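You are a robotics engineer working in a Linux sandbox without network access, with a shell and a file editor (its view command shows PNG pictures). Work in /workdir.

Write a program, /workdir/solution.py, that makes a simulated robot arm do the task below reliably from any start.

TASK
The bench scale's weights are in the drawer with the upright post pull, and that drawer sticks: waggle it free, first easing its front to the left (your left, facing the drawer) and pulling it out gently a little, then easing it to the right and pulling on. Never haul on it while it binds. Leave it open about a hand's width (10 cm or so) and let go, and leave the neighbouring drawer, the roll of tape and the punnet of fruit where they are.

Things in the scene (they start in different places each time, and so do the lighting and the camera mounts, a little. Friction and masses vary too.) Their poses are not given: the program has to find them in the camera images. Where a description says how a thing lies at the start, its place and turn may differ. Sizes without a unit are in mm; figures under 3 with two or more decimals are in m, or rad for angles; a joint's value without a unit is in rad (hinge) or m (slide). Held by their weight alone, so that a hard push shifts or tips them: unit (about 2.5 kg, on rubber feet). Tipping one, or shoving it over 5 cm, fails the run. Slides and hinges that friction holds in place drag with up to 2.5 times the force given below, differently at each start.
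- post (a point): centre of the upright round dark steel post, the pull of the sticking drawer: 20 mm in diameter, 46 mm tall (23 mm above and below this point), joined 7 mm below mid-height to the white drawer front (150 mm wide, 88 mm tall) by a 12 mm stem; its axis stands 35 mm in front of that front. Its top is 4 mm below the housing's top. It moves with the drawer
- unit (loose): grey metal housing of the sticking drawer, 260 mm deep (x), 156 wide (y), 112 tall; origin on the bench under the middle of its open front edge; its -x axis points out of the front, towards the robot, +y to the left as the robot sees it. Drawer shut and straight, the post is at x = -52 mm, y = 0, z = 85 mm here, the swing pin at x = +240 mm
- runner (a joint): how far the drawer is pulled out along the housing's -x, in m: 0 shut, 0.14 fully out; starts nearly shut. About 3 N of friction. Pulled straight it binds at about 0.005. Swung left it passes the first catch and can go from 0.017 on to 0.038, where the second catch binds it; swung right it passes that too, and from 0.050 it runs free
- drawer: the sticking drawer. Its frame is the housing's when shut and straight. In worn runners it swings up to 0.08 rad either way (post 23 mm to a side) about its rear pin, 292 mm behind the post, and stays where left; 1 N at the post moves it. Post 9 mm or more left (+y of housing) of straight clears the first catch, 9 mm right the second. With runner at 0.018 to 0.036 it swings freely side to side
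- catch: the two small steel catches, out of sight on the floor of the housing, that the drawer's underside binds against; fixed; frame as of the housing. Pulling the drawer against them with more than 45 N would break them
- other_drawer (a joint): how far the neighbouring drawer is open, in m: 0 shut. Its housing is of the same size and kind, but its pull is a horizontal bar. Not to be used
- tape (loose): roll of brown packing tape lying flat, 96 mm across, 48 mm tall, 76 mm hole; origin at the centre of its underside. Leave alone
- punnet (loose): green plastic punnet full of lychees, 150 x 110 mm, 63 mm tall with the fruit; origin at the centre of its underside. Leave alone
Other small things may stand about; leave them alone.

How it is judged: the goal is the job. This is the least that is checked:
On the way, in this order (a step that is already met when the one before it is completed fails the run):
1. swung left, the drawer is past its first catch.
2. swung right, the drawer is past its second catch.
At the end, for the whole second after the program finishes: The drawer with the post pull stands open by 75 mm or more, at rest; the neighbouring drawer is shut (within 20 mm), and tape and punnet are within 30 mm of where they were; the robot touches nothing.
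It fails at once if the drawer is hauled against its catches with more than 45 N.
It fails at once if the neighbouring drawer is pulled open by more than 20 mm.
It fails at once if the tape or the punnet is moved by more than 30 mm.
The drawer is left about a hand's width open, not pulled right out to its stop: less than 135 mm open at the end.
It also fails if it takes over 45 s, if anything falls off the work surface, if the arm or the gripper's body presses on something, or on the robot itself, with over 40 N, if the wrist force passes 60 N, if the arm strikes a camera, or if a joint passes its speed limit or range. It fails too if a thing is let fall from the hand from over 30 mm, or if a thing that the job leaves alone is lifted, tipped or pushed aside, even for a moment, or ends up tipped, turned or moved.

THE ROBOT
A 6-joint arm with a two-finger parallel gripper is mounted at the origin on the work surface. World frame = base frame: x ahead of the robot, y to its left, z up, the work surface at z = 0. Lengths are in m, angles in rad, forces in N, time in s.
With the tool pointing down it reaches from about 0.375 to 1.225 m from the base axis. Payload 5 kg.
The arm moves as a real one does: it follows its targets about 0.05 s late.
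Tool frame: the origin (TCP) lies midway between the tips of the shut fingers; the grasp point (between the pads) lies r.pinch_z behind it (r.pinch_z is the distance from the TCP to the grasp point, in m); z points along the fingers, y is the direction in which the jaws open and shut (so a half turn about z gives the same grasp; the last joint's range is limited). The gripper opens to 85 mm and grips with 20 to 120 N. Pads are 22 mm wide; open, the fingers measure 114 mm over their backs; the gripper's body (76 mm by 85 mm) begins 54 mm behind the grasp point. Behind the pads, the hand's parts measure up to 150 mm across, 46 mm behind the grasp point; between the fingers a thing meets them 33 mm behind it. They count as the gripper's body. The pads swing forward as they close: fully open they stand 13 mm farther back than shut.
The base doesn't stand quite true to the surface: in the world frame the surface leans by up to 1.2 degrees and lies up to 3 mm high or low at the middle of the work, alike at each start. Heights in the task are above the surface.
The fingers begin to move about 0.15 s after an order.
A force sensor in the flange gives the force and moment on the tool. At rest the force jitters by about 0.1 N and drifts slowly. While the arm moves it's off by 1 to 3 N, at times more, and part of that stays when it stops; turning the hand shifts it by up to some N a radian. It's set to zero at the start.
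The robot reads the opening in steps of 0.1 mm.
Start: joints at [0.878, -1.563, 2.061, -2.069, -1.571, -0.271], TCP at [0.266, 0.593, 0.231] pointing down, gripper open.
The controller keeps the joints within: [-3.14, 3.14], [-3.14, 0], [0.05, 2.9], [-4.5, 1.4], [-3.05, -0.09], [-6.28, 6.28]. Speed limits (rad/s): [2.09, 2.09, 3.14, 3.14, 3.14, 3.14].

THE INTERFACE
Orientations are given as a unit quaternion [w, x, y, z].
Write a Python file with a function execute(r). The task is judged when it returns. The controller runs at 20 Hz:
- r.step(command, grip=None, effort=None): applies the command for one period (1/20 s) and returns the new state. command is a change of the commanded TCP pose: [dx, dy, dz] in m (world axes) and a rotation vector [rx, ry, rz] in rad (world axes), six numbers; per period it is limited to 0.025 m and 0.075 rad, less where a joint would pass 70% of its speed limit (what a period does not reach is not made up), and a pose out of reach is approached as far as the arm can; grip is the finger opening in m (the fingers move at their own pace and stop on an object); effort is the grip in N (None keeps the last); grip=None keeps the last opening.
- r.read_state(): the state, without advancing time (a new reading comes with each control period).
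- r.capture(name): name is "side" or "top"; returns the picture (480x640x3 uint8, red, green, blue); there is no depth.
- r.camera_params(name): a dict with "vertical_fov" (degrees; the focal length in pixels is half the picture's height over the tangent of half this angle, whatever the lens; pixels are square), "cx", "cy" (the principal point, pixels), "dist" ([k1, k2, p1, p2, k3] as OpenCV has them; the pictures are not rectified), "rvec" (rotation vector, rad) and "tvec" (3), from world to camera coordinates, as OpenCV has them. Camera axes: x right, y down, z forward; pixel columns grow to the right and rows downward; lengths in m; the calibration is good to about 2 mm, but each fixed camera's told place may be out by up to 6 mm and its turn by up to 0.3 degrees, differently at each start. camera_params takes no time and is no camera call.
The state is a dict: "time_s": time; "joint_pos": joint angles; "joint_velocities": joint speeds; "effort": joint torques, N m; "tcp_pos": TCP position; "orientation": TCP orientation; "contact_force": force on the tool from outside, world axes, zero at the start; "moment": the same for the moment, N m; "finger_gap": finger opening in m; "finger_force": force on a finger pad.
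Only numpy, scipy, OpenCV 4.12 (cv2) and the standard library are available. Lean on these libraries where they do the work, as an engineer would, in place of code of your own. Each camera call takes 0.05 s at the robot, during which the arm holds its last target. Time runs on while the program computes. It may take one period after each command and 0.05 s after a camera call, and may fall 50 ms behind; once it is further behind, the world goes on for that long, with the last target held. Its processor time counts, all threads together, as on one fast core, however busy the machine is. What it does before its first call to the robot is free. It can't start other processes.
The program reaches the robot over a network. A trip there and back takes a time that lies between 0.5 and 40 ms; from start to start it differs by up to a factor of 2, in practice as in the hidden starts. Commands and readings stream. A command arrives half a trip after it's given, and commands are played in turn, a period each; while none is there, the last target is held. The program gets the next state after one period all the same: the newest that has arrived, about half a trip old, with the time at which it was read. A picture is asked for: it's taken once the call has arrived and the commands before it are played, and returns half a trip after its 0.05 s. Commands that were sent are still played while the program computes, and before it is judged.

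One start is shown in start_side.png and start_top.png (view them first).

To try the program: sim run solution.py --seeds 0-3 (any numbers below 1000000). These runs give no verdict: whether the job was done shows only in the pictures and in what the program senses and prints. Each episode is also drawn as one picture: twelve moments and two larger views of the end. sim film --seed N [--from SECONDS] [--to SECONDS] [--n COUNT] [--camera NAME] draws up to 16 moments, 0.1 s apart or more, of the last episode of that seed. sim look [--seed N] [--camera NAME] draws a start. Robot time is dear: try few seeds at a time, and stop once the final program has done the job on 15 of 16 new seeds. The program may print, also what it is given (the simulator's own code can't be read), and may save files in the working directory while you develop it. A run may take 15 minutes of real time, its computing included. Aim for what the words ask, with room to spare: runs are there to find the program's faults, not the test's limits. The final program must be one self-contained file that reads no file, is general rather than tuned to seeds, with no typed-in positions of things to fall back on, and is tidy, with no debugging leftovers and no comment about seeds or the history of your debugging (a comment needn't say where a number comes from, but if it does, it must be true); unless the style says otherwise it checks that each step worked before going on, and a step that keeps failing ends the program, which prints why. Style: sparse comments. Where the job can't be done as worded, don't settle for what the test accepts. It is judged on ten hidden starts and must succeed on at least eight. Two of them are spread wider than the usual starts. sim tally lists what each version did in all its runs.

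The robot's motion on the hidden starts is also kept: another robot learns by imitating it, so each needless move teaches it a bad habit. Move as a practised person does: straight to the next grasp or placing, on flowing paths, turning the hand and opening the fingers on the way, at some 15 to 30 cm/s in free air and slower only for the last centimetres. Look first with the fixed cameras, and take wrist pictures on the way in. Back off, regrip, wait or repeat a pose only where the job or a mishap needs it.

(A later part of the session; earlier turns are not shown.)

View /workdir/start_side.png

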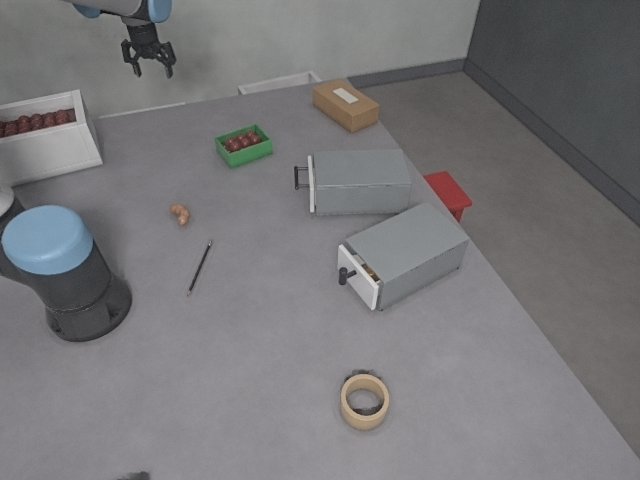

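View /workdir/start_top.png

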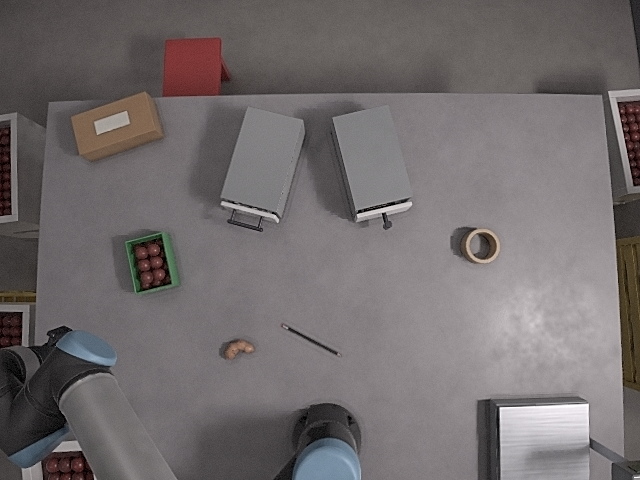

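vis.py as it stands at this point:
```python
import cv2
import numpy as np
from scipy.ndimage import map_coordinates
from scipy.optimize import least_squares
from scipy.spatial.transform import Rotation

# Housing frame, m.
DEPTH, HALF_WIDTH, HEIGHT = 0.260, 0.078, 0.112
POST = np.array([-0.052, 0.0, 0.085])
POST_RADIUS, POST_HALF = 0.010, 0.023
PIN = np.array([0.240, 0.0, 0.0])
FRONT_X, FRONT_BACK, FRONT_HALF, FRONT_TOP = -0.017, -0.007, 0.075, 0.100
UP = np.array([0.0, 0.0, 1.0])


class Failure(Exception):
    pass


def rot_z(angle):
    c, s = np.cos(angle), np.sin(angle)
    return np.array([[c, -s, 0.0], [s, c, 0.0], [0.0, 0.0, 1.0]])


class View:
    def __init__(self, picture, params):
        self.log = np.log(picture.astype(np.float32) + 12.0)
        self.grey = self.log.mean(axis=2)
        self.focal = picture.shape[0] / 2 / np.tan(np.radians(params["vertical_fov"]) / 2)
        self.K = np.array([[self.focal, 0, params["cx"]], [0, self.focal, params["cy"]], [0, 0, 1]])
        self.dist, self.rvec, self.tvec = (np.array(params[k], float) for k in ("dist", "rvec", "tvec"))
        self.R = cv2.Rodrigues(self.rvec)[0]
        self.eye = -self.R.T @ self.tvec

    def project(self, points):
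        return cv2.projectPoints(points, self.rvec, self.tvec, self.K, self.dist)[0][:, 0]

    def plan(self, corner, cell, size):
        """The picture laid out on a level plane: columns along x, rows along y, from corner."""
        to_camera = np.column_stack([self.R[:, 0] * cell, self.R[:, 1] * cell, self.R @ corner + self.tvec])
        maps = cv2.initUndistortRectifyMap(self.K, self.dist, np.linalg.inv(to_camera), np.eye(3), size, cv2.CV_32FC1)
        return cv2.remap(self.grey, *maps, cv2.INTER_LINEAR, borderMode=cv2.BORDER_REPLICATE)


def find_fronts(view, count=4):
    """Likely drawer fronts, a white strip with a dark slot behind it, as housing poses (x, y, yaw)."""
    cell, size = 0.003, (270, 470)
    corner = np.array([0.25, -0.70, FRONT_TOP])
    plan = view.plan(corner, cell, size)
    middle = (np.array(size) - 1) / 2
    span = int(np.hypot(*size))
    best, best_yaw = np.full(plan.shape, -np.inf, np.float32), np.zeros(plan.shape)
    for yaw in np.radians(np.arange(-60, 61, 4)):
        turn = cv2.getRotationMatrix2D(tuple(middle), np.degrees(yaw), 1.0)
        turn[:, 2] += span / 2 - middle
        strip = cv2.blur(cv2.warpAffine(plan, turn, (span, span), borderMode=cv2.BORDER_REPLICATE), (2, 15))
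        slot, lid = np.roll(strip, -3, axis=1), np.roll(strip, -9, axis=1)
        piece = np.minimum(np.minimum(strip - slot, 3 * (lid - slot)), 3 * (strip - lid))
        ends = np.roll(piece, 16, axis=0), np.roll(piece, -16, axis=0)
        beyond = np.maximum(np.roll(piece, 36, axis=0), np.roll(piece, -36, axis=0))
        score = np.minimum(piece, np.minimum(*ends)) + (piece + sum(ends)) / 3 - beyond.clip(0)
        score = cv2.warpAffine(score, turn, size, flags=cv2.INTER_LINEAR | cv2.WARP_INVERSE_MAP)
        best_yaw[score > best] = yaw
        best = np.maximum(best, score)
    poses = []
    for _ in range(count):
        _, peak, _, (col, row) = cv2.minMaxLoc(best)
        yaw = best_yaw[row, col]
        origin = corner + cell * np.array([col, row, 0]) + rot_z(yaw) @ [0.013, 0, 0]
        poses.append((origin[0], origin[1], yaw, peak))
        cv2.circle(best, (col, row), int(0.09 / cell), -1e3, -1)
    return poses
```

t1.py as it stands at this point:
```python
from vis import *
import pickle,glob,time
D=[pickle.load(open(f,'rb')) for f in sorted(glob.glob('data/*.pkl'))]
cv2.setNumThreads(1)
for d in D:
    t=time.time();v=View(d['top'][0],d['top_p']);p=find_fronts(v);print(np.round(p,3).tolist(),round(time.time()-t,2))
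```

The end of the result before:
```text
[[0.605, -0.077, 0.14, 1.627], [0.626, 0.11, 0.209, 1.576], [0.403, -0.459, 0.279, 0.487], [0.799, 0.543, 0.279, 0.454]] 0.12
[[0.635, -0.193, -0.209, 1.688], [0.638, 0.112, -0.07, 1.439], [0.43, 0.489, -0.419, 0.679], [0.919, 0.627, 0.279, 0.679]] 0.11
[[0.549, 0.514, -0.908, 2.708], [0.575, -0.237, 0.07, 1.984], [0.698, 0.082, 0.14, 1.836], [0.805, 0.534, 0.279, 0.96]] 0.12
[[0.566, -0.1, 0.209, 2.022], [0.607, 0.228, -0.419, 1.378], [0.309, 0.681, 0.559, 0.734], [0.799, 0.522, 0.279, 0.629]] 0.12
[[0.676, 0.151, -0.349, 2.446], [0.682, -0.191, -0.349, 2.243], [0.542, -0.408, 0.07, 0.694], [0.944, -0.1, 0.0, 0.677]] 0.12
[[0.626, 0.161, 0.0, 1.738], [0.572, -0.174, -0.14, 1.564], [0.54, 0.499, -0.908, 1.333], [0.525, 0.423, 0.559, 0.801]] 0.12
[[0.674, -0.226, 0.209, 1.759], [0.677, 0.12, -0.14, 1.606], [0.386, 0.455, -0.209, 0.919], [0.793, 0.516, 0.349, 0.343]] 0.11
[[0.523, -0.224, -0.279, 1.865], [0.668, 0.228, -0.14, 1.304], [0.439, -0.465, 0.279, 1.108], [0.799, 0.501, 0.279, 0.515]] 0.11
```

```bash
cd /workdir; cat >> vis.py <<'E'


def outline(eye):
    """Short edge pieces seen from eye (housing frame): ends, outward direction, on the drawer?, and
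    +1 / -1 / 0 for lighter / darker / either on the outer side."""
    pieces = []

    def add(a, b, out, count, moves, sign):
        cuts = np.linspace(a, b, count + 1)
        pieces.extend((p, q, out, moves, sign) for p, q in zip(cuts, cuts[1:]))

    add([0, -0.07, HEIGHT], [0, 0.07, HEIGHT], [-1, 0, 0], 6, False, -1)
    add([DEPTH, -0.07, HEIGHT], [DEPTH, 0.07, HEIGHT], [1, 0, 0], 4, False, 0)
    add([FRONT_BACK, -0.068, FRONT_TOP], [FRONT_BACK, 0.068, FRONT_TOP], [1, 0, 0], 6, True, -1)
    add([FRONT_X, -0.068, FRONT_TOP], [FRONT_X, 0.068, FRONT_TOP], [-1, 0, 0], 6, True, -1)
    for side in (-1, 1):
        y = side * HALF_WIDTH
        add([0.008, y, HEIGHT], [DEPTH - 0.008, y, HEIGHT], [0, side, 0], 8, False, 0)
        y = side * FRONT_HALF
        add([FRONT_X + 0.002, y, FRONT_TOP], [FRONT_BACK - 0.002, y, FRONT_TOP], [0, side, 0], 1, True, -1)
        for centre, half, radius in ((POST, [0, 0, 0.02], POST_RADIUS), (POST + [0.023, 0, -0.007], [0.007, 0, 0], 0.006)):
            out = side * np.cross(half, centre - eye)
            out /= np.linalg.norm(out)
            add(centre + radius * out - half, centre + radius * out + half, out, 2, True, 1)
    return [np.array(column) for column in zip(*pieces)]


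def place(pose, points, moves):
    """Housing-frame points in the world; pose is (x, y, z, yaw, swing, runner), swing positive to the left."""
    carried = (points - PIN) @ rot_z(-pose[4]).T + PIN - [pose[5], 0, 0]
    return np.where(np.reshape(moves, (-1, 1)), carried, points) @ rot_z(pose[3]).T + pose[:3]


class Edges:
    """The outline of one unit as one camera sees it."""

    def __init__(self, view, pose):
        self.view = view
        self.a, self.b, self.out, self.moves, self.sign = outline(rot_z(-pose[3]) @ (view.eye - pose[:3]))
        self.mid = (self.a + self.b) / 2

    def pixels(self, pose, points):
        return self.view.project(place(pose, points, self.moves))

    def slopes(self, pose, shift, steps):
        """Edge strength at the given steps (pixels) along each piece's normal, and the normals."""
        a, b = self.pixels(pose, self.a), self.pixels(pose, self.b)
        normal = (b - a)[:, ::-1] * [1, -1]
        normal /= np.linalg.norm(normal, axis=1, keepdims=True)
        normal *= np.sign(np.sum(normal * (self.pixels(pose, self.mid + 0.003 * self.out) - (a + b) / 2), axis=1))[:, None]
        at = np.linspace(a, b, 7)[:, :, None] + shift + steps[:, None] * normal[:, None]
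        outer, inner = (self.view.sample(at + k * normal[:, None]).mean(axis=0) for k in (0.8, -0.8))
        slope = outer - inner
        return np.where(self.sign[:, None] == 0, abs(slope), slope * self.sign[:, None]).clip(0), normal

    def best_shift(self, pose, reach):
        """The shift of the whole outline, within reach pixels, that meets most edges."""
        steps = np.arange(-1.5 * reach, 1.5 * reach + 0.5, 0.5)
        slope, normal = self.slopes(pose, np.zeros(2), steps)
        grid = np.mgrid[-reach:reach + 0.1:0.5, -reach:reach + 0.1:0.5].reshape(2, -1).T
        index = np.rint((normal @ grid.T - steps[0]) / 0.5).astype(int)
        return grid[np.sqrt(np.take_along_axis(slope, index, axis=1)).sum(axis=0).argmax()]


def fit_unit(views, guess):
    """Fit a unit's pose to both pictures, allowing each a small shift for its calibration error."""
    pose = np.array([guess[0], guess[1], 0.0, guess[2], 0.0, 0.002])
    edges = [Edges(view, pose) for view in views]
    x = np.concatenate([pose] + [e.best_shift(pose, reach) for e, reach in zip(edges, (4, 9))])
    for reach in (3.0, 2.0, 1.5, 1.0):
        steps = np.arange(-reach, reach + 0.01, 0.125)
        found = []
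        for e, shift in zip(edges, x[6:].reshape(2, 2)):
            slope, normal = e.slopes(x[:6], shift, steps)
            peak = slope.max(axis=1)
            crest = (slope - 0.7 * peak[:, None]).clip(0) + 1e-9
            target = e.pixels(x[:6], e.mid) + shift + normal * (crest @ steps / crest.sum(axis=1))[:, None]
            found.append((target, normal, np.sqrt((peak / 0.15).clip(0, 1)), peak))

        def residuals(x):
            parts = [np.sum((e.pixels(x[:6], e.mid) + shift - target) * normal, axis=1) * weight / 0.3
                     for e, shift, (target, normal, weight, _) in zip(edges, x[6:].reshape(2, 2), found)]
            return np.concatenate(parts + [x[6:] / 6.0, [x[2] / 0.012, x[4] / 0.03, (x[5] - 0.002) / 0.003]])

        res = least_squares(residuals, x, loss="soft_l1", x_scale=[0.002] * 3 + [0.01, 0.01, 0.002] + [1] * 4, max_nfev=6)
        x = res.x
    return x, [f[3] for f in found], edges, res
E
python3 - <<'E'
s=open('/workdir/vis.py').read()
s=s.replace('''    def plan(self''','''    def sample(self, pixels):
        return map_coordinates(self.grey, [pixels[..., 1], pixels[..., 0]], order=1, mode="nearest")

    def plan(self''')
open('/workdir/vis.py','w').write(s)
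E
cat > t2.py <<'E'
from vis import *
import pickle,glob,time
np.set_printoptions(precision=1,suppress=True,linewidth=200)
D=[pickle.load(open(f,'rb')) for f in sorted(glob.glob('data/*.pkl'))]
cv2.setNumThreads(1)
tiles=[]
for d in D:
    V=[View(d[n][0],d[n+'_p']) for n in('top','side')]
    best=None
    for g in find_fronts(V[0]):
        t=time.time();x,pk,ed,res=fit_unit(V,g)
        print(x[:3]*1e3,np.degrees(x[3]).round(2),np.array([x[4]*292,x[5]*1e3]),x[6:],'sup',[round(float((p>.06).mean()),2) for p in pk],'post',[round(float(np.median(p[e.sign==1])),2) for p,e in zip(pk,ed)],round(res.cost),round(time.time()-t,2))
        sc=sum(np.median(p[e.sign==1]) for p,e in zip(pk,ed))*np.prod([(p>.06).mean() for p in pk])
        if best is None or sc>best[0]:best=sc,x,ed
    print()
    _,x,ed=best
    for n,e,sh in zip(('top','side'),ed,x[6:].reshape(2,2)):
        a=e.pixels(x[:6],e.a)+sh;b=e.pixels(x[:6],e.b)+sh
        c=((np.vstack([a,b]).min(0)+np.vstack([a,b]).max(0))/2-[80,66]).astype(int)
        im=cv2.resize(d[n][0][c[1]:c[1]+132,c[0]:c[0]+160,::-1],None,fx=3,fy=3,interpolation=cv2.INTER_CUBIC)
        for p in (a+b)/2: cv2.circle(im,tuple(np.rint(((p-c+.5)*3-.5)*8).astype(int)),8,(0,0,255),-1,cv2.LINE_AA,3)
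        tiles.append(im)
cv2.imwrite('m.png',np.vstack([np.hstack(tiles[i:i+4]) for i in range(0,16,4)]))
E
python3 t2.py
```

View /workdir/m.png

```text
[604.1 -81.9  -2.3] 7.98 [-1.4 -2.2] [-0.5  1.  -3.6  2.2] sup [0.92, 0.92] post [0.2, 0.05] 38 0.04
[624.5 112.3  -3.4] 9.51 [-1.6 -0.9] [-0.   0.5 -3.1  1.9] sup [0.94, 0.75] post [0.73, 0.86] 36 0.04
[ 404.9 -461.3    5.2] 18.81 [ 4.4 -0.2] [  4.1   0.5 -10.2  -0.4] sup [0.29, 0.29] post [0.02, 0.02] 13 0.04
[782.8 530.9  33.1] 17.28 [ 7.5 -6.9] [ 9.6 -1.1  3.7  6.8] sup [0.4, 0.42] post [0.0, 0.02] 29 0.04

[ 633.4 -196.7   -8.9] -11.61 [-2.8 -1.1] [-3.7 -0.5  2.7 -0.8] sup [1.0, 0.88] post [0.69, 0.6] 47 0.04
[644.7 109.5  -7. ] -2.7 [-0.4 -2.5] [-4.5  3.  -0.9  0.9] sup [0.9, 0.73] post [0.03, 0.1] 43 0.04
[451.5 550.1  -7.2] -26.08 [-3.8  9.1] [18.4  4.6  4.  18.7] sup [0.35, 0.27] post [0.01, 0.01] 28 0.04
[874.7 575.   40.8] 18.16 [ 7.8 -7.5] [-4.5 -7.5  2.   7.2] sup [0.29, 0.12] post [0.01, 0.0] 25 0.04

[555.6 495.3   2.2] -51.79 [-7.9  0.3] [-7.4  2.3  3.2  0.7] sup [0.44, 0.29] post [0.0, 0.01] 42 0.05
[ 571.4 -228.6   -2.4] 2.76 [-0.9 -1.8] [2.7 0.1 0.3 1.2] sup [0.9, 0.88] post [0.09, 0.02] 37 0.04
[694.7  81.1  -0.4] 8.52 [-1.2 -0.2] [ 0.3 -0.1 -0.7  0.1] sup [1.0, 0.98] post [0.51, 0.67] 40 0.04
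[797.9 524.   22.9] 17.14 [-0.5 -7. ] [ 3.3  2.6  7.2 11.9] sup [0.4, 0.58] post [0.0, 0.08] 31 0.04

[573.2 -90.1   7.3] 12.17 [ 0.8 -0.3] [ 4.5  4.1 -1.9  8.1] sup [0.92, 0.98] post [0.81, 0.65] 52 0.04
[609.2 262.2  -8.4] -22.25 [ 1.4 -0.3] [9.8 0.3 3.  6. ] sup [0.79, 0.71] post [0.11, 0.02] 46 0.04
[293.2 662.2  29.9] 30.7 [-0.9 -4.5] [ 0.1 -5.1  0.3 -1.2] sup [0.46, 0.12] post [0.02, 0.02] 33 0.04
[796.9 460.1  16.2] 17.35 [-1.8 -6.7] [-18.3   3.1   0.    3.6] sup [0.4, 0.48] post [0.0, 0.06] 27 0.04

[689.5 153.1  -4. ] -20.97 [-1.5 -1.3] [-0.1  5.8 -5.5  0.7] sup [0.77, 0.75] post [0.14, 0.12] 52 0.04
[ 680.3 -194.    -5.9] -21.66 [ 1.2 -0.7] [ 0.   0.3  0.2 -1.5] sup [0.96, 0.98] post [1.14, 0.76] 45 0.03
[ 505.8 -406.1    7.2] 3.55 [ 5.6 -6.7] [ -4.3 -11.6   7.4  -6.7] sup [0.38, 0.19] post [0.01, 0.0] 35 0.04
[ 871.3 -118.    45.6] -0.28 [-0.9 -7.1] [ -8.1 -14.7   6.4   6.8] sup [0.35, 0.21] post [0.01, 0.01] 26 0.04

[628.8 161.1 -15.8] 0.12 [-3.8  0.7] [-1.  -0.1 -1.  -3.1] sup [1.0, 1.0] post [0.94, 0.67] 45 0.04
[ 573.1 -175.3  -10.4] -7.83 [-1.4 -1.7] [ 1.5  1.3 -0.2 -0. ] sup [0.92, 0.73] post [0.22, 0.02] 56 0.04
[592.8 580.1 -15.6] -53.88 [2.4 4.4] [ 23.9  17.3 -12.6  22. ] sup [0.31, 0.35] post [0.01, 0.01] 39 0.04
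[507.7 470.8  22.4] 35.25 [ 0.  -5.7] [28.6 -6.8  0.2 20.3] sup [0.38, 0.42] post [0.01, 0.03] 36 0.04

[ 660.8 -225.3   -8.3] 11.07 [-1.1 -2.3] [ 1.1 -3.9  5.3 -3.5] sup [0.9, 0.88] post [0.03, 0.03] 45 0.04
[668.3 127.9 -11.7] -9.27 [ 3.  -0.5] [ 1.7 -2.8  4.3 -2.8] sup [0.98, 0.94] post [0.68, 0.85] 52 0.03
[390.1 429.    2. ] -14.03 [ 2.8 10.5] [-10.   -0.7   2.5   0.9] sup [0.31, 0.27] post [0.01, 0.0] 30 0.04
[780.2 508.8  23.3] 18.32 [-0.6 -5.4] [ 0.9 -0.5  4.  -1.3] sup [0.42, 0.31] post [0.02, 0.02] 26 0.04

[ 522.  -211.1    8.6] -15.11 [0.5 1. ] [4.6 0.3 1.1 7.1] sup [0.88, 0.81] post [0.42, 0.63] 54 0.04
[659.8 234.4 -11.8] -6.27 [-0.7 -1.7] [ 1.5 -2.4  1.1 -2. ] sup [0.81, 0.75] post [0.06, 0.01] 33 0.04
[ 440.5 -487.6   -7.9] 14.32 [-6.1 -0.2] [ -7.8   1.5  -0.2 -11. ] sup [0.48, 0.42] post [0.02, 0.04] 42 0.04
[796.2 480.6  -1.6] 17.06 [-3.9 -5.8] [-7.5  1.2  0.6 -0.2] sup [0.35, 0.35] post [0.0, 0.04] 24 0.04
```

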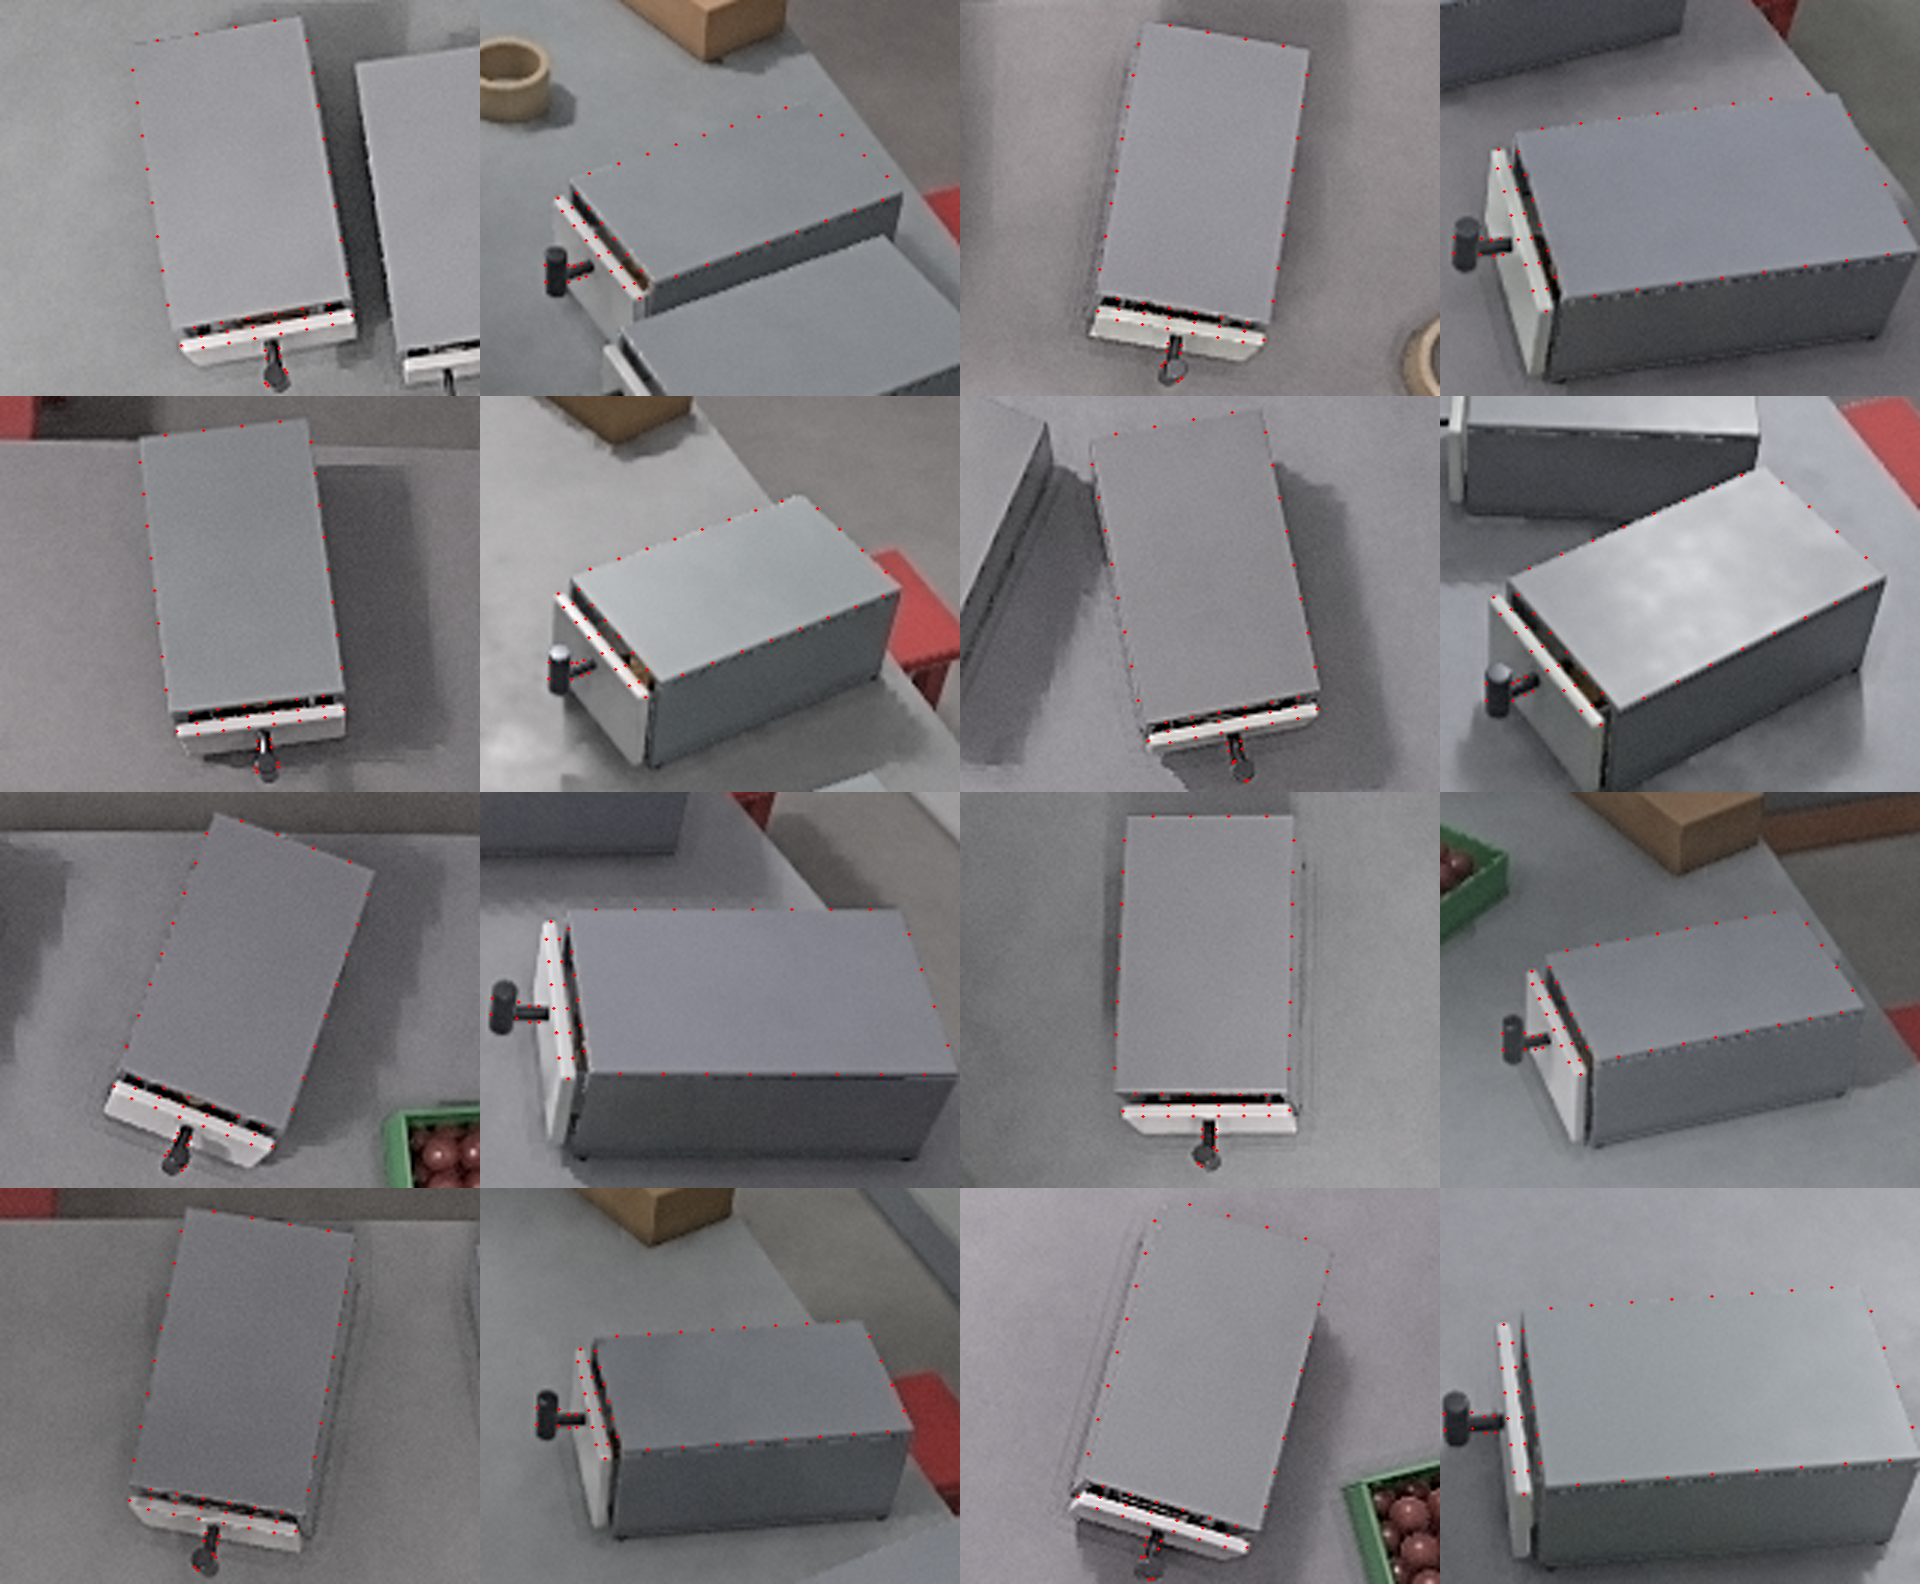

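```bash
cd /workdir; python3 - <<'E'
s=open('vis.py').read()
s=s.replace('''        self.log = np.log(picture.astype(np.float32) + 12.0)
        self.grey = self.log.mean(axis=2)
''','''        self.grey = picture.astype(np.float32).mean(axis=2) + 12.0
''')
s=s.replace("plan = view.plan(corner, cell, size)","plan = np.log(view.plan(corner, cell, size))")
s=s.replace("slope = outer - inner","slope = (outer - inner) / outer.mean(axis=1, keepdims=True)")
s=s.replace("return x, [f[3] for f in found], edges, res","res.found=found\n    return x, [f[3] for f in found], edges, res")
open('vis.py','w').write(s)
E
cat > t3.py <<'E'
from vis import *
import vis,pickle,glob,time
np.set_printoptions(precision=2,suppress=True,linewidth=200)
D=[pickle.load(open(f,'rb')) for f in sorted(glob.glob('data/*.pkl'))]
F=[]
for d in D:
    V=[View(d[n][0],d[n+'_p']) for n in('top','side')]
    r=[fit_unit(V,g) for g in find_fronts(V[0])]
    F.append(max(r,key=lambda t:sum(np.median(p[e.sign==1]) for p,e in zip(t[1],t[2]))))
def res(P,detail=False):
    g=P[:8];out=[]
    for f,q in zip(F,P[8:].reshape(-1,11)):
        z=g[0]+g[1]*(q[0]-.6)+g[2]*q[1]
        for k,(e,(t,n,w,_)) in enumerate(zip(f[2],f[3].found)):
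            m=e.mid.copy();fr=np.isclose(m[:,2],FRONT_TOP)&(e.sign==-1)
            m[fr,2]+=g[3]; m[fr&np.isclose(m[:,0],FRONT_BACK),0]+=g[4]; m[fr&np.isclose(m[:,0],FRONT_X),0]+=g[5]
            m[~e.moves]+=e.out[~e.moves]*g[6]
            W=place([q[0],q[1],0,q[2],q[3],q[4]],m,e.moves)-[q[0],q[1],0]
            W=Rotation.from_rotvec([g[2],-g[1],0]).apply(W)+[q[0],q[1],z]+q[5+3*k:8+3*k]
            out.append(np.sum((e.view.project(W)-t)*n,1)*w/.3)
        out.append(q[5:]/.012)
    return np.concatenate(out+[[g[7]]])
P=np.r_[np.zeros(8),np.concatenate([np.r_[f[0][[0,1,3,4,5]],np.zeros(6)] for f in F])]
r=least_squares(res,P,loss='soft_l1',x_scale=.003,max_nfev=25)
print(r.cost,'z0,sx,sy,dtop,dback,dfront,grow',r.x[:7]*1e3)
print(r.x[8:].reshape(-1,11)*[1e3,1e3,57.3,292,1e3,*[1e3]*6])
print(np.array([f[0] for f in F])*[1e3,1e3,1e3,57.3,292,1e3,1,1,1,1])
E
python3 t3.py
```

```text
198.73351173704452 z0,sx,sy,dtop,dback,dfront,grow [-4.43 -6.17 -2.3  -0.46  1.39 -0.08 -0.18]
[[ 619.64  112.99    9.62   -1.61    0.15    3.26   -0.86    2.15   -3.27    0.86   -3.96]
 [ 636.81 -193.02  -11.57   -2.62   -0.07   -1.79    5.6    -5.01    1.75   -5.62   -1.83]
 [ 693.81   80.74    8.57   -1.28    1.07    1.57   -0.47    4.86   -1.51    0.49    5.85]
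 [ 565.5   -99.1    12.15    0.89    1.46   -1.99   -3.58    7.98    1.99    3.58   -8.5 ]
 [ 679.66 -194.1   -21.57    1.29    0.3    -0.33   -0.6    -1.57    0.34    0.6     3.3 ]
 [ 627.43  163.33    0.31   -3.46    1.6     1.24   -0.    -10.07   -1.29   -0.02   -0.95]
 [ 676.48  123.74   -9.13    3.26    0.09   -1.53   -0.94   -4.82    1.53    0.94    3.89]
 [ 521.13 -221.19  -15.06    0.4     2.01   -0.05   -1.93   13.89    0.09    1.94   -2.74]]
[[ 627.13  114.74   -5.85    9.5    -1.7    -0.05    0.69    1.05   -3.55    1.84]
 [ 638.66 -196.75  -11.11  -11.63   -2.79   -0.26   -3.41    0.97    0.83   -0.86]
 [ 698.15   83.6    -4.      8.49   -1.32    0.9     1.01    0.42   -1.33   -0.24]
 [ 573.63  -85.62    2.87   12.19    1.07    1.      6.37    3.66   -0.96    7.98]
 [ 689.2  -194.85   -7.25  -21.68    1.      0.22   -0.01    3.21   -3.32   -1.05]
 [ 631.89  162.67  -18.04    0.15   -3.49    1.4    -0.57    0.64   -1.69   -3.13]
 [ 670.36  128.34  -12.98   -9.24    3.24    0.05    1.91   -2.27    3.73   -2.94]
 [ 525.64 -212.83    1.14  -15.1     0.78    1.61    4.71    1.25   -0.55    4.86]]
```

```bash
cd /workdir; cat > solution.py <<'E'
"""Waggle the sticking drawer free by its post and leave it a hand's width open."""
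import cv2
import numpy as np
from scipy.ndimage import map_coordinates
from scipy.optimize import least_squares
from scipy.spatial.transform import Rotation

# The unit, in its housing's frame (m).
DEPTH, HALF_WIDTH, HEIGHT = 0.260, 0.078, 0.112
FRONT_X, FRONT_BACK, FRONT_HALF, FRONT_TOP = -0.017, -0.0055, 0.075, 0.100
POST, POST_RADIUS = np.array([-0.052, 0.0, 0.085]), 0.010
PIN = np.array([0.240, 0.0, 0.0])
LEVER = PIN[0] - POST[0]

# The waggle: the post's offset to a side, and the runner's stations (m).
EASE = 0.016
BETWEEN_CATCHES, PAST_CATCHES, OPEN = 0.027, 0.056, 0.102
BINDING, SIDE_STOP, BUMP = 13.0, 7.0, 15.0  # N
EFFORT, READY_GAP = 25.0, 0.056

DT = 0.05
UP = np.array([0.0, 0.0, 1.0])


class Failure(Exception):
    pass


def rot_z(angle):
    c, s = np.cos(angle), np.sin(angle)
    return np.array([[c, -s, 0.0], [s, c, 0.0], [0.0, 0.0, 1.0]])


def place(pose, points, on_drawer):
    """Housing-frame points in the world. pose: x, y, yaw, side (post's offset to the left), runner."""
    x, y, yaw, side, runner = pose
    carried = (points - PIN) @ rot_z(-side / LEVER).T + PIN - [runner, 0, 0]
    return np.where(np.reshape(on_drawer, (-1, 1)), carried, points) @ rot_z(yaw).T + [x, y, 0]


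# ---------------------------------------------------------------- seeing

class View:
    def __init__(self, r, name):
        self.grey = r.capture(name).astype(np.float32).mean(axis=2) + 12.0
        params = r.camera_params(name)
        focal = self.grey.shape[0] / 2 / np.tan(np.radians(params["vertical_fov"]) / 2)
        self.K = np.array([[focal, 0, params["cx"]], [0, focal, params["cy"]], [0, 0, 1]])
        self.dist, self.rvec, self.tvec = (np.array(params[k], float) for k in ("dist", "rvec", "tvec"))
        self.R = cv2.Rodrigues(self.rvec)[0]
        self.eye = -self.R.T @ self.tvec

    def project(self, points):
        return cv2.projectPoints(points, self.rvec, self.tvec, self.K, self.dist)[0][:, 0]

    def sample(self, pixels):
        return map_coordinates(self.grey, [pixels[..., 1], pixels[..., 0]], order=1, mode="nearest")

    def plan(self, corner, cell, size):
        """The picture laid on the level plane through corner: columns along x, rows along y."""
        to_camera = np.column_stack([self.R[:, :2] * cell, self.R @ corner + self.tvec])
        maps = cv2.initUndistortRectifyMap(self.K, self.dist, np.linalg.inv(to_camera), np.eye(3), size, cv2.CV_32FC1)
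        return cv2.remap(self.grey, *maps, cv2.INTER_LINEAR, borderMode=cv2.BORDER_REPLICATE)


def find_fronts(view, count=6):
    """Rough unit poses, from what looks like a white strip with a dark slot and a grey lid behind it."""
    corner, cell, size = np.array([0.25, -0.70, FRONT_TOP]), 0.003, (270, 470)
    plan = np.log(view.plan(corner, cell, size))
    middle, span = (np.array(size) - 1) / 2, int(np.hypot(*size))
    best, best_yaw = np.full(plan.shape, -np.inf, np.float32), np.zeros(plan.shape)
    for yaw in np.radians(np.arange(-60, 61, 3)):
        turn = cv2.getRotationMatrix2D(tuple(middle), np.degrees(yaw), 1.0)
        turn[:, 2] += span / 2 - middle
        strip = cv2.blur(cv2.warpAffine(plan, turn, (span, span), borderMode=cv2.BORDER_REPLICATE), (2, 15))
        slot, lid = np.roll(strip, -3, axis=1), np.roll(strip, -9, axis=1)
        piece = np.minimum(strip - slot, 3 * np.minimum(lid - slot, strip - lid))
        ends = np.roll(piece, 16, axis=0), np.roll(piece, -16, axis=0)
        beyond = np.maximum(np.roll(piece, 36, axis=0), np.roll(piece, -36, axis=0))
        score = np.minimum(piece, np.minimum(*ends)) + (piece + sum(ends)) / 3 - beyond.clip(0)
        score = cv2.warpAffine(score, turn, size, flags=cv2.INTER_LINEAR | cv2.WARP_INVERSE_MAP)
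        best_yaw[score > best] = yaw
        best = np.maximum(best, score)
    poses = []
    for _ in range(count):
        col, row = cv2.minMaxLoc(best)[3]
        yaw = best_yaw[row, col]
        x, y, _ = corner + cell * np.array([col, row, 0]) - rot_z(yaw) @ [(FRONT_X + FRONT_BACK) / 2, 0, 0]
        poses.append(np.array([x, y, yaw, 0.0, 0.0]))
        cv2.circle(best, (col, row), int(0.09 / cell), -1e3, -1)
    return poses


class Outline:
    """The edges of lid, drawer front, post and stem as one camera sees them, in short pieces."""

    def __init__(self, view, pose):
        pieces = []

        def add(a, b, out, count, on_drawer, sign):  # sign: +1 lighter outside, -1 darker, 0 either
            cuts = np.linspace(a, b, count + 1)
            pieces.extend((p, q, out, on_drawer, sign) for p, q in zip(cuts, cuts[1:]))

        eye = rot_z(-pose[2]) @ (view.eye - [pose[0], pose[1], 0])
        add([0, -0.07, HEIGHT], [0, 0.07, HEIGHT], [-1, 0, 0], 6, False, -1)
        add([DEPTH, -0.07, HEIGHT], [DEPTH, 0.07, HEIGHT], [1, 0, 0], 4, False, 0)
        for x, way in ((FRONT_X, -1), (FRONT_BACK, 1)):
            add([x, -0.068, FRONT_TOP], [x, 0.068, FRONT_TOP], [way, 0, 0], 6, True, -1)
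        cylinders = (POST, 0.02 * UP, POST_RADIUS), (POST + [0.023, 0, -0.007], [0.007, 0, 0], 0.006)
        for way in (-1, 1):
            y = way * HALF_WIDTH
            add([0.008, y, HEIGHT], [DEPTH - 0.008, y, HEIGHT], [0, way, 0], 8, False, 0)
            y = way * FRONT_HALF
            add([FRONT_X + 0.002, y, FRONT_TOP], [FRONT_BACK - 0.002, y, FRONT_TOP], [0, way, 0], 1, True, -1)
            for centre, half, radius in cylinders:
                out = way * np.cross(half, centre - eye)
                out /= np.linalg.norm(out)
                add(centre + radius * out - half, centre + radius * out + half, out, 2, True, 1)
        self.a, self.b, self.out, self.on_drawer, self.sign = (np.array(column) for column in zip(*pieces))
        self.mid, self.view = (self.a + self.b) / 2, view

    def pixels(self, pose, points):
        return self.view.project(place(pose, points, self.on_drawer))

    def contrasts(self, pose, shift, steps):
        """Each piece's edge contrast at the given pixel steps along its normal, and the normals."""
        a, b, outside = (self.pixels(pose, p) for p in (self.a, self.b, self.mid + 0.003 * self.out))
        normal = (b - a)[:, ::-1] * [1, -1]
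        normal *= np.sum(normal * (outside - (a + b) / 2), axis=1, keepdims=True)
        normal /= np.linalg.norm(normal, axis=1, keepdims=True)
        at = np.linspace(a, b, 7)[:, :, None] + shift + steps[:, None] * normal[:, None]
        outer, inner = (self.view.sample(at + k * normal[:, None]).mean(axis=0) for k in (0.8, -0.8))
        contrast = (outer - inner) / outer.mean(axis=1, keepdims=True)
        return np.where(self.sign[:, None] == 0, abs(contrast), contrast * self.sign[:, None]).clip(0), normal

    def best_shift(self, pose, reach):
        """The shift of the whole outline, within reach pixels, that meets the most edges."""
        steps = np.arange(-1.5 * reach, 1.5 * reach + 0.5, 0.5)
        contrast, normal = self.contrasts(pose, np.zeros(2), steps)
        grid = np.mgrid[-reach:reach + 0.1:0.5, -reach:reach + 0.1:0.5].reshape(2, -1).T
        index = np.rint((normal @ grid.T - steps[0]) / 0.5).astype(int)
        return grid[np.sqrt(np.take_along_axis(contrast, index, axis=1)).sum(axis=0).argmax()]

    def match(self, pose, shift, reach):
        """Each piece's strongest edge within reach pixels: its place, normal and contrast."""
        steps = np.arange(-reach, reach + 0.01, 0.125)
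        contrast, normal = self.contrasts(pose, shift, steps)
        peak = contrast.max(axis=1)
        crest = (contrast - 0.7 * peak[:, None]).clip(0) + 1e-9
        offset = crest @ steps / crest.sum(axis=1)
        return self.pixels(pose, self.mid) + shift + normal * offset[:, None], normal, peak


class Unit:
    """A unit fitted to both pictures, each of which may shift a little for its calibration error."""

    def __init__(self, views, guess):
        outlines = [Outline(view, guess) for view in views]
        x = np.concatenate([guess] + [o.best_shift(guess, reach) for o, reach in zip(outlines, (5, 10))])

        def misfit(x):
            parts = [x[5:] / 10.0, x[3:5] / [0.010, 0.004]]
            for o, shift, (edge, normal, peak) in zip(outlines, x[5:].reshape(2, 2), matches):
                distance = np.sum((o.pixels(x[:5], o.mid) + shift - edge) * normal, axis=1)
                parts.append(distance / 0.3 * np.sqrt((peak / 0.15).clip(0, 1)))
            return np.concatenate(parts)

        for reach in (3.0, 2.0, 1.5, 1.0):
            matches = [o.match(x[:5], shift, reach) for o, shift in zip(outlines, x[5:].reshape(2, 2))]
            x = least_squares(misfit, x, loss="soft_l1", x_scale="jac", max_nfev=6).x
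        self.yaw, self.side, self.runner = x[2:5]
        self.support = np.mean([peak > 0.06 for _, _, peak in matches])
        self.post_contrast = np.mean([np.median(m[2][o.sign == 1]) for o, m in zip(outlines, matches)])

        rough = place(x[:5], POST, True)
        seen = [view.project(rough)[0] + shift for view, shift in zip(views, x[5:].reshape(2, 2))]

        def sight_misfit(p):
            errors = [(view.project(p[None])[0] - pixel) / 1.5 for view, pixel in zip(views, seen)]
            return np.append(errors, (p[2] - POST[2]) / 0.004)

        self.post = least_squares(sight_misfit, rough[0]).x


def find_unit(r):
    for _ in range(3):
        views = View(r, "top"), View(r, "side")
        units = [Unit(views, guess) for guess in find_fronts(views[0])]
        units = [u for u in units if u.support > 0.7 and u.post_contrast > 0.25]
        if units:
            return max(units, key=lambda u: u.support * u.post_contrast)
    raise Failure("no drawer with a post pull is to be seen")


# ---------------------------------------------------------------- moving

class Arm:
    """Keeps the commanded pose of the downward hand: position, and heading of the jaws' line."""

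    def __init__(self, r):
        self.r, self.state = r, r.read_state()
        self.resync()

    def resync(self):
        jaws = Rotation.from_quat(self.state["orientation"], scalar_first=True).apply([0, 1, 0])
        self.pos, self.heading = np.array(self.state["tcp_pos"]), np.arctan2(jaws[1], jaws[0])

    @property
    def force(self):
        return np.array(self.state["contact_force"])

    @property
    def gap(self):
        return self.state["finger_gap"]

    def step(self, pos, heading, grip=None):
        command = np.concatenate([pos - self.pos, (heading - self.heading) * UP])
        self.state = self.r.step(command, grip, EFFORT)
        self.pos, self.heading = np.array(pos), heading

    def wait(self, seconds, until=lambda: False, grip=None):
        for _ in range(round(seconds / DT)):
            self.step(self.pos, self.heading, grip)
            if until():
                return True
        return False

    def travel(self, path, heading, grip=None, speed=0.28):
        """Follow a polyline, braking softly; the turn is done before the last stretch. False on a bump."""
        arc = np.append(0, np.cumsum(np.linalg.norm(np.diff(path, axis=0), axis=1)))
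        first_heading, done, v, usual = self.heading, 0.0, 0.0, self.force
        while done < arc[-1]:
            left = arc[-1] - done
            v = min(v + 0.7 * DT, speed, np.sqrt(0.7 * left), 0.02 + 2.5 * left)
            done = min(done + v * DT, arc[-1])
            u = min(done / (0.85 * arc[-1]), 1.0)
            pos = np.array([np.interp(done, arc, axis) for axis in path.T])
            self.step(pos, first_heading + (heading - first_heading) * u * u * (3 - 2 * u), grip)
            if np.linalg.norm(self.force - usual) > BUMP:
                return False
            usual += 0.1 * (self.force - usual)
        return True


def swoop(high, low):
    """A path from high, across and above the units, that curves into a straight drop on to low."""
    corner, drop = low + 0.12 * UP, low + 0.04 * UP
    distance = np.linalg.norm(high - corner)
    bend = corner + (high - corner) * min(0.16 / distance, 0.9)
    t = np.linspace(0, 1, 30)[:, None]
    return np.vstack([high, (1 - t) ** 2 * bend + 2 * t * (1 - t) * corner + t ** 2 * drop, low])


def holds_post(arm):
    return abs(arm.gap - 2 * POST_RADIUS) < 0.004


def let_go(arm):
    if not arm.wait(1.5, lambda: arm.gap > 2 * POST_RADIUS + 0.012, READY_GAP):
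        raise Failure("the fingers do not open")


def take_post(arm):
    """Pinch the post from above, the jaws across the drawer, and return its unit."""
    home, home_heading = arm.pos, arm.heading
    for attempt in range(3):
        if attempt:
            print("Missed the post; drawing back to look again.")
            let_go(arm)
            if not arm.travel(swoop(home, arm.pos)[::-1], home_heading):
                raise Failure("the hand bumped into something while drawing back")
        unit = find_unit(arm.r)
        turn = (unit.yaw - unit.side / LEVER - arm.heading) % np.pi - np.pi / 2
        target = unit.post + (0.003 - arm.r.pinch_z) * UP
        if arm.travel(swoop(arm.pos, target), arm.heading + turn, READY_GAP):
            arm.wait(1.5, lambda: arm.state["finger_force"] > 0.5 * EFFORT or arm.gap < POST_RADIUS, grip=0.0)
            if holds_post(arm) and np.linalg.norm(arm.state["tcp_pos"] - target) < 0.004:
                return unit
    raise Failure("could not take hold of the post")


class Drawer:
    """Steers the held drawer in its own two freedoms, side and runner, while feeling the load."""
    SIDE, RUNNER = 0, 1

    def __init__(self, arm, unit):
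        self.arm, self.yaw, self.rest = arm, unit.yaw, arm.force
        self.at = np.array([unit.side, unit.runner])
        self.goal, self.velocity, self.speed = self.at.copy(), np.zeros(2), np.zeros(2)
        self.origin = arm.pos - self.reach()
        self.straight = arm.heading + unit.side / LEVER

    def reach(self):
        return place([0, 0, self.yaw, *self.at], POST, True)[0]

    def load(self):
        """The drawer's force on the hand: inwards, to the left, up."""
        return rot_z(-self.yaw) @ (self.arm.force - self.rest)

    def tick(self):
        error = self.goal - self.at
        wanted = np.sign(error) * np.minimum(self.speed, np.minimum(np.sqrt(0.3 * abs(error)), 8 * abs(error)))
        self.velocity += np.clip(wanted - self.velocity, -0.3 * DT, 0.3 * DT)
        self.at += self.velocity * DT
        lift = self.load()[2]  # give way vertically: the bench may lean
        self.origin[2] += 3e-5 * np.clip(lift - np.clip(lift, -3, 3), -10, 10)
        self.arm.step(self.origin + self.reach(), self.straight - self.at[self.SIDE] / LEVER)
        if not holds_post(self.arm):
            raise Failure("the post slipped out of the fingers")

    def move(self, axis, goal, speed, near=0.0015):
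        """Move along one freedom until near the goal; the rest blends into the next move.
        If the drawer resists, give way at once and return False."""
        way = np.sign(goal - self.at[axis])
        self.goal[axis], self.speed[axis] = goal, speed
        while abs(goal - self.at[axis]) > near:
            self.tick()
            inwards, leftwards, _ = self.load()
            if (inwards * way > BINDING) if axis == self.RUNNER else (-leftwards * way > SIDE_STOP):
                self.goal[axis] = self.at[axis] - way * (0.002 + 0.15 * abs(self.velocity[axis]))
                self.velocity[axis] = -0.5 * self.velocity[axis]
                while abs(self.goal[axis] - self.at[axis]) > 0.0005:
                    self.tick()
                return False
        return True

    def pass_catch(self, way, runner, name):
        """Ease to a side (+1 left) and pull gently to runner; where it binds, ease further and try again."""
        side = way * EASE
        for _ in range(4):
            self.move(self.SIDE, side, 0.04)
            if self.move(self.RUNNER, runner, 0.035):
                return
            print(f"The drawer binds at the {name} catch; easing it further.")
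            side += way * 0.005
        raise Failure(f"the drawer keeps binding at the {name} catch")

    def waggle_open(self):
        self.pass_catch(+1, BETWEEN_CATCHES, "first")
        self.pass_catch(-1, PAST_CATCHES, "second")
        if not self.move(self.RUNNER, OPEN, 0.08, near=0.0005):
            raise Failure("the drawer binds where it should run free")


def execute(r):
    arm = Arm(r)
    try:
        drawer = Drawer(arm, take_post(arm))
        try:
            drawer.waggle_open()
        finally:
            let_go(arm)
            clear = arm.travel(np.array([arm.pos, arm.pos + 0.07 * UP]), arm.heading)
        if not clear:
            raise Failure("the hand caught on something while lifting away")
        print(f"The drawer is left {1000 * drawer.at[Drawer.RUNNER]:.0f} mm open.")
    except Failure as why:
        print(f"Stopped: {why}.")
E
cat > mkdev.py <<'E'
import sys
src=open('solution.py').read()
src+='''
_exec=execute
class Rec:
    def __init__(s,r): s.r=r;s.pinch_z=r.pinch_z;s.log=[];s.d={}
    def read_state(s): return s.r.read_state()
    def camera_params(s,n): s.d[n+'_p']=s.r.camera_params(n);return s.d[n+'_p']
    def capture(s,n): s.d[n]=[s.r.capture(n)];return s.d[n][0]
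    def step(s,c,g=None,e=None):
        st=s.r.step(c,g,e);s.log.append((np.array(c),g,st));return st
_fu=find_unit
def find_unit(r):
    u=_fu(r);r.d['unit']=dict(vars(u));print({k:np.round(v,4).tolist() for k,v in vars(u).items()})
    FAULT
    return u
def execute(r):
    import pickle,time
    R=Rec(r);_exec(R);R.d['log']=R.log
    R.d['end']={n:r.capture(n) for n in('side','top')}
    n=time.time_ns();pickle.dump(R.d,open(f'runs/{n}.pkl','wb'));print(n)
'''.replace('FAULT',sys.argv[1] if len(sys.argv)>1 else 'pass')
open('dev.py','w').write(src)
E
cat > t4.py <<'E'
from solution import *
import pickle,glob,time
np.set_printoptions(precision=1,suppress=True,linewidth=200)
cv2.setNumThreads(1)
class R:
    def __init__(s,d,k=0):s.d=d;s.k=k
    def capture(s,n):return s.d[n][s.k]
    def camera_params(s,n):return s.d[n+'_p']
if __name__=='__main__':
  for f in sorted(glob.glob('data/*.pkl')):
    d=pickle.load(open(f,'rb'))
    for k in(0,1):
        t=time.time();r=R(d,k);u=find_unit(r);t=time.time()-t
        V=View(r,'top'),View(r,'side')
        print(u.post*1e3,np.array([u.yaw*57.3,u.side*1e3,u.runner*1e3]),round(t,2),[(round(float(w.support),2),round(float(w.post_contrast),2)) for w in (Unit(V,g) for g in find_fronts(V[0]))])
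E
mkdir -p runs; python3 t4.py
```

```text
[568.1 100.6  82.9] [ 9.5 -2.   0.4] 0.37 [(0.92, 0.11), (0.84, 0.55), (0.26, 0.02), (0.3, 0.01), (0.28, 0.01), (0.32, 0.02)]
[568.1 100.6  82.9] [ 9.5 -1.9  0.4] 0.36 [(0.85, 0.56), (0.92, 0.1), (0.32, 0.01), (0.29, 0.09), (0.28, 0.0), (0.32, 0.01)]
[ 586.  -185.2   79.9] [-11.7  -3.1  -0.1] 0.37 [(0.94, 0.48), (0.82, 0.06), (0.25, 0.01), (0.21, 0.02), (0.18, 0.01), (0.01, 0.01)]
[ 586.  -185.2   79.9] [-11.7  -3.   -0.1] 0.37 [(0.95, 0.48), (0.83, 0.06), (0.27, 0.01), (0.21, 0.01), (0.17, 0.01), (0.02, 0.01)]
[642.   72.   85.2] [ 8.4 -1.4  1.4] 0.36 [(0.36, 0.0), (0.9, 0.05), (0.99, 0.43), (0.51, 0.04), (0.39, 0.03), (0.48, 0.06)]
[642.   72.   85.2] [ 8.4 -1.4  1.4] 0.38 [(0.36, 0.0), (0.89, 0.05), (0.99, 0.43), (0.45, 0.04), (0.36, 0.01), (0.51, 0.05)]
[ 512.1 -113.9   84.5] [12.2  1.1  1.8] 0.37 [(0.97, 0.52), (0.76, 0.12), (0.28, 0.01), (0.41, 0.01), (0.38, 0.01), (0.01, 0.01)]
[ 512.1 -114.    84.5] [12.2  1.3  1.8] 0.36 [(0.97, 0.51), (0.76, 0.13), (0.34, 0.0), (0.42, 0.02), (0.35, 0.01), (0.01, 0.01)]
[ 631.1 -173.3   84.7] [-21.7   0.9   0.4] 0.38 [(0.76, 0.08), (0.96, 0.62), (0.31, 0.01), (0.35, 0.02), (0.4, 0.01), (0.32, 0.03)]
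[ 631.1 -173.3   84.7] [-21.7   0.9   0.4] 0.37 [(0.76, 0.08), (0.96, 0.62), (0.3, 0.01), (0.29, 0.01), (0.25, 0.01), (0.36, 0.02)]
[572.4 156.7  84. ] [-0.  -3.8  1.4] 0.39 [(1.0, 0.57), (0.81, 0.05), (0.33, 0.01), (0.38, 0.02), (0.31, 0.01), (0.21, 0.02)]
[572.4 156.7  84. ] [-0.  -3.9  1.4] 0.38 [(1.0, 0.57), (0.81, 0.05), (0.35, 0.01), (0.41, 0.02), (0.3, 0.01), (0.3, 0.04)]
[624.5 133.4  85.5] [-9.4  2.9 -0.1] 0.37 [(0.9, 0.06), (0.95, 0.56), (0.27, 0.0), (0.22, 0.02), (0.36, 0.01), (0.28, 0.06)]
[624.5 133.4  85.5] [-9.4  2.9 -0.1] 0.37 [(0.9, 0.06), (0.95, 0.57), (0.27, 0.01), (0.24, 0.02), (0.33, 0.02), (0.29, 0.01)]
[ 469.1 -209.7   85.5] [-15.1   1.1   2.3] 0.39 [(0.78, 0.41), (0.77, 0.03), (0.41, 0.02), (0.38, 0.02), (0.28, 0.01), (0.26, 0.02)]
[ 469.1 -209.7   85.5] [-15.1   1.2   2.3] 0.4 [(0.78, 0.4), (0.76, 0.03), (0.45, 0.01), (0.4, 0.02), (0.27, 0.01), (0.3, 0.02)]
```

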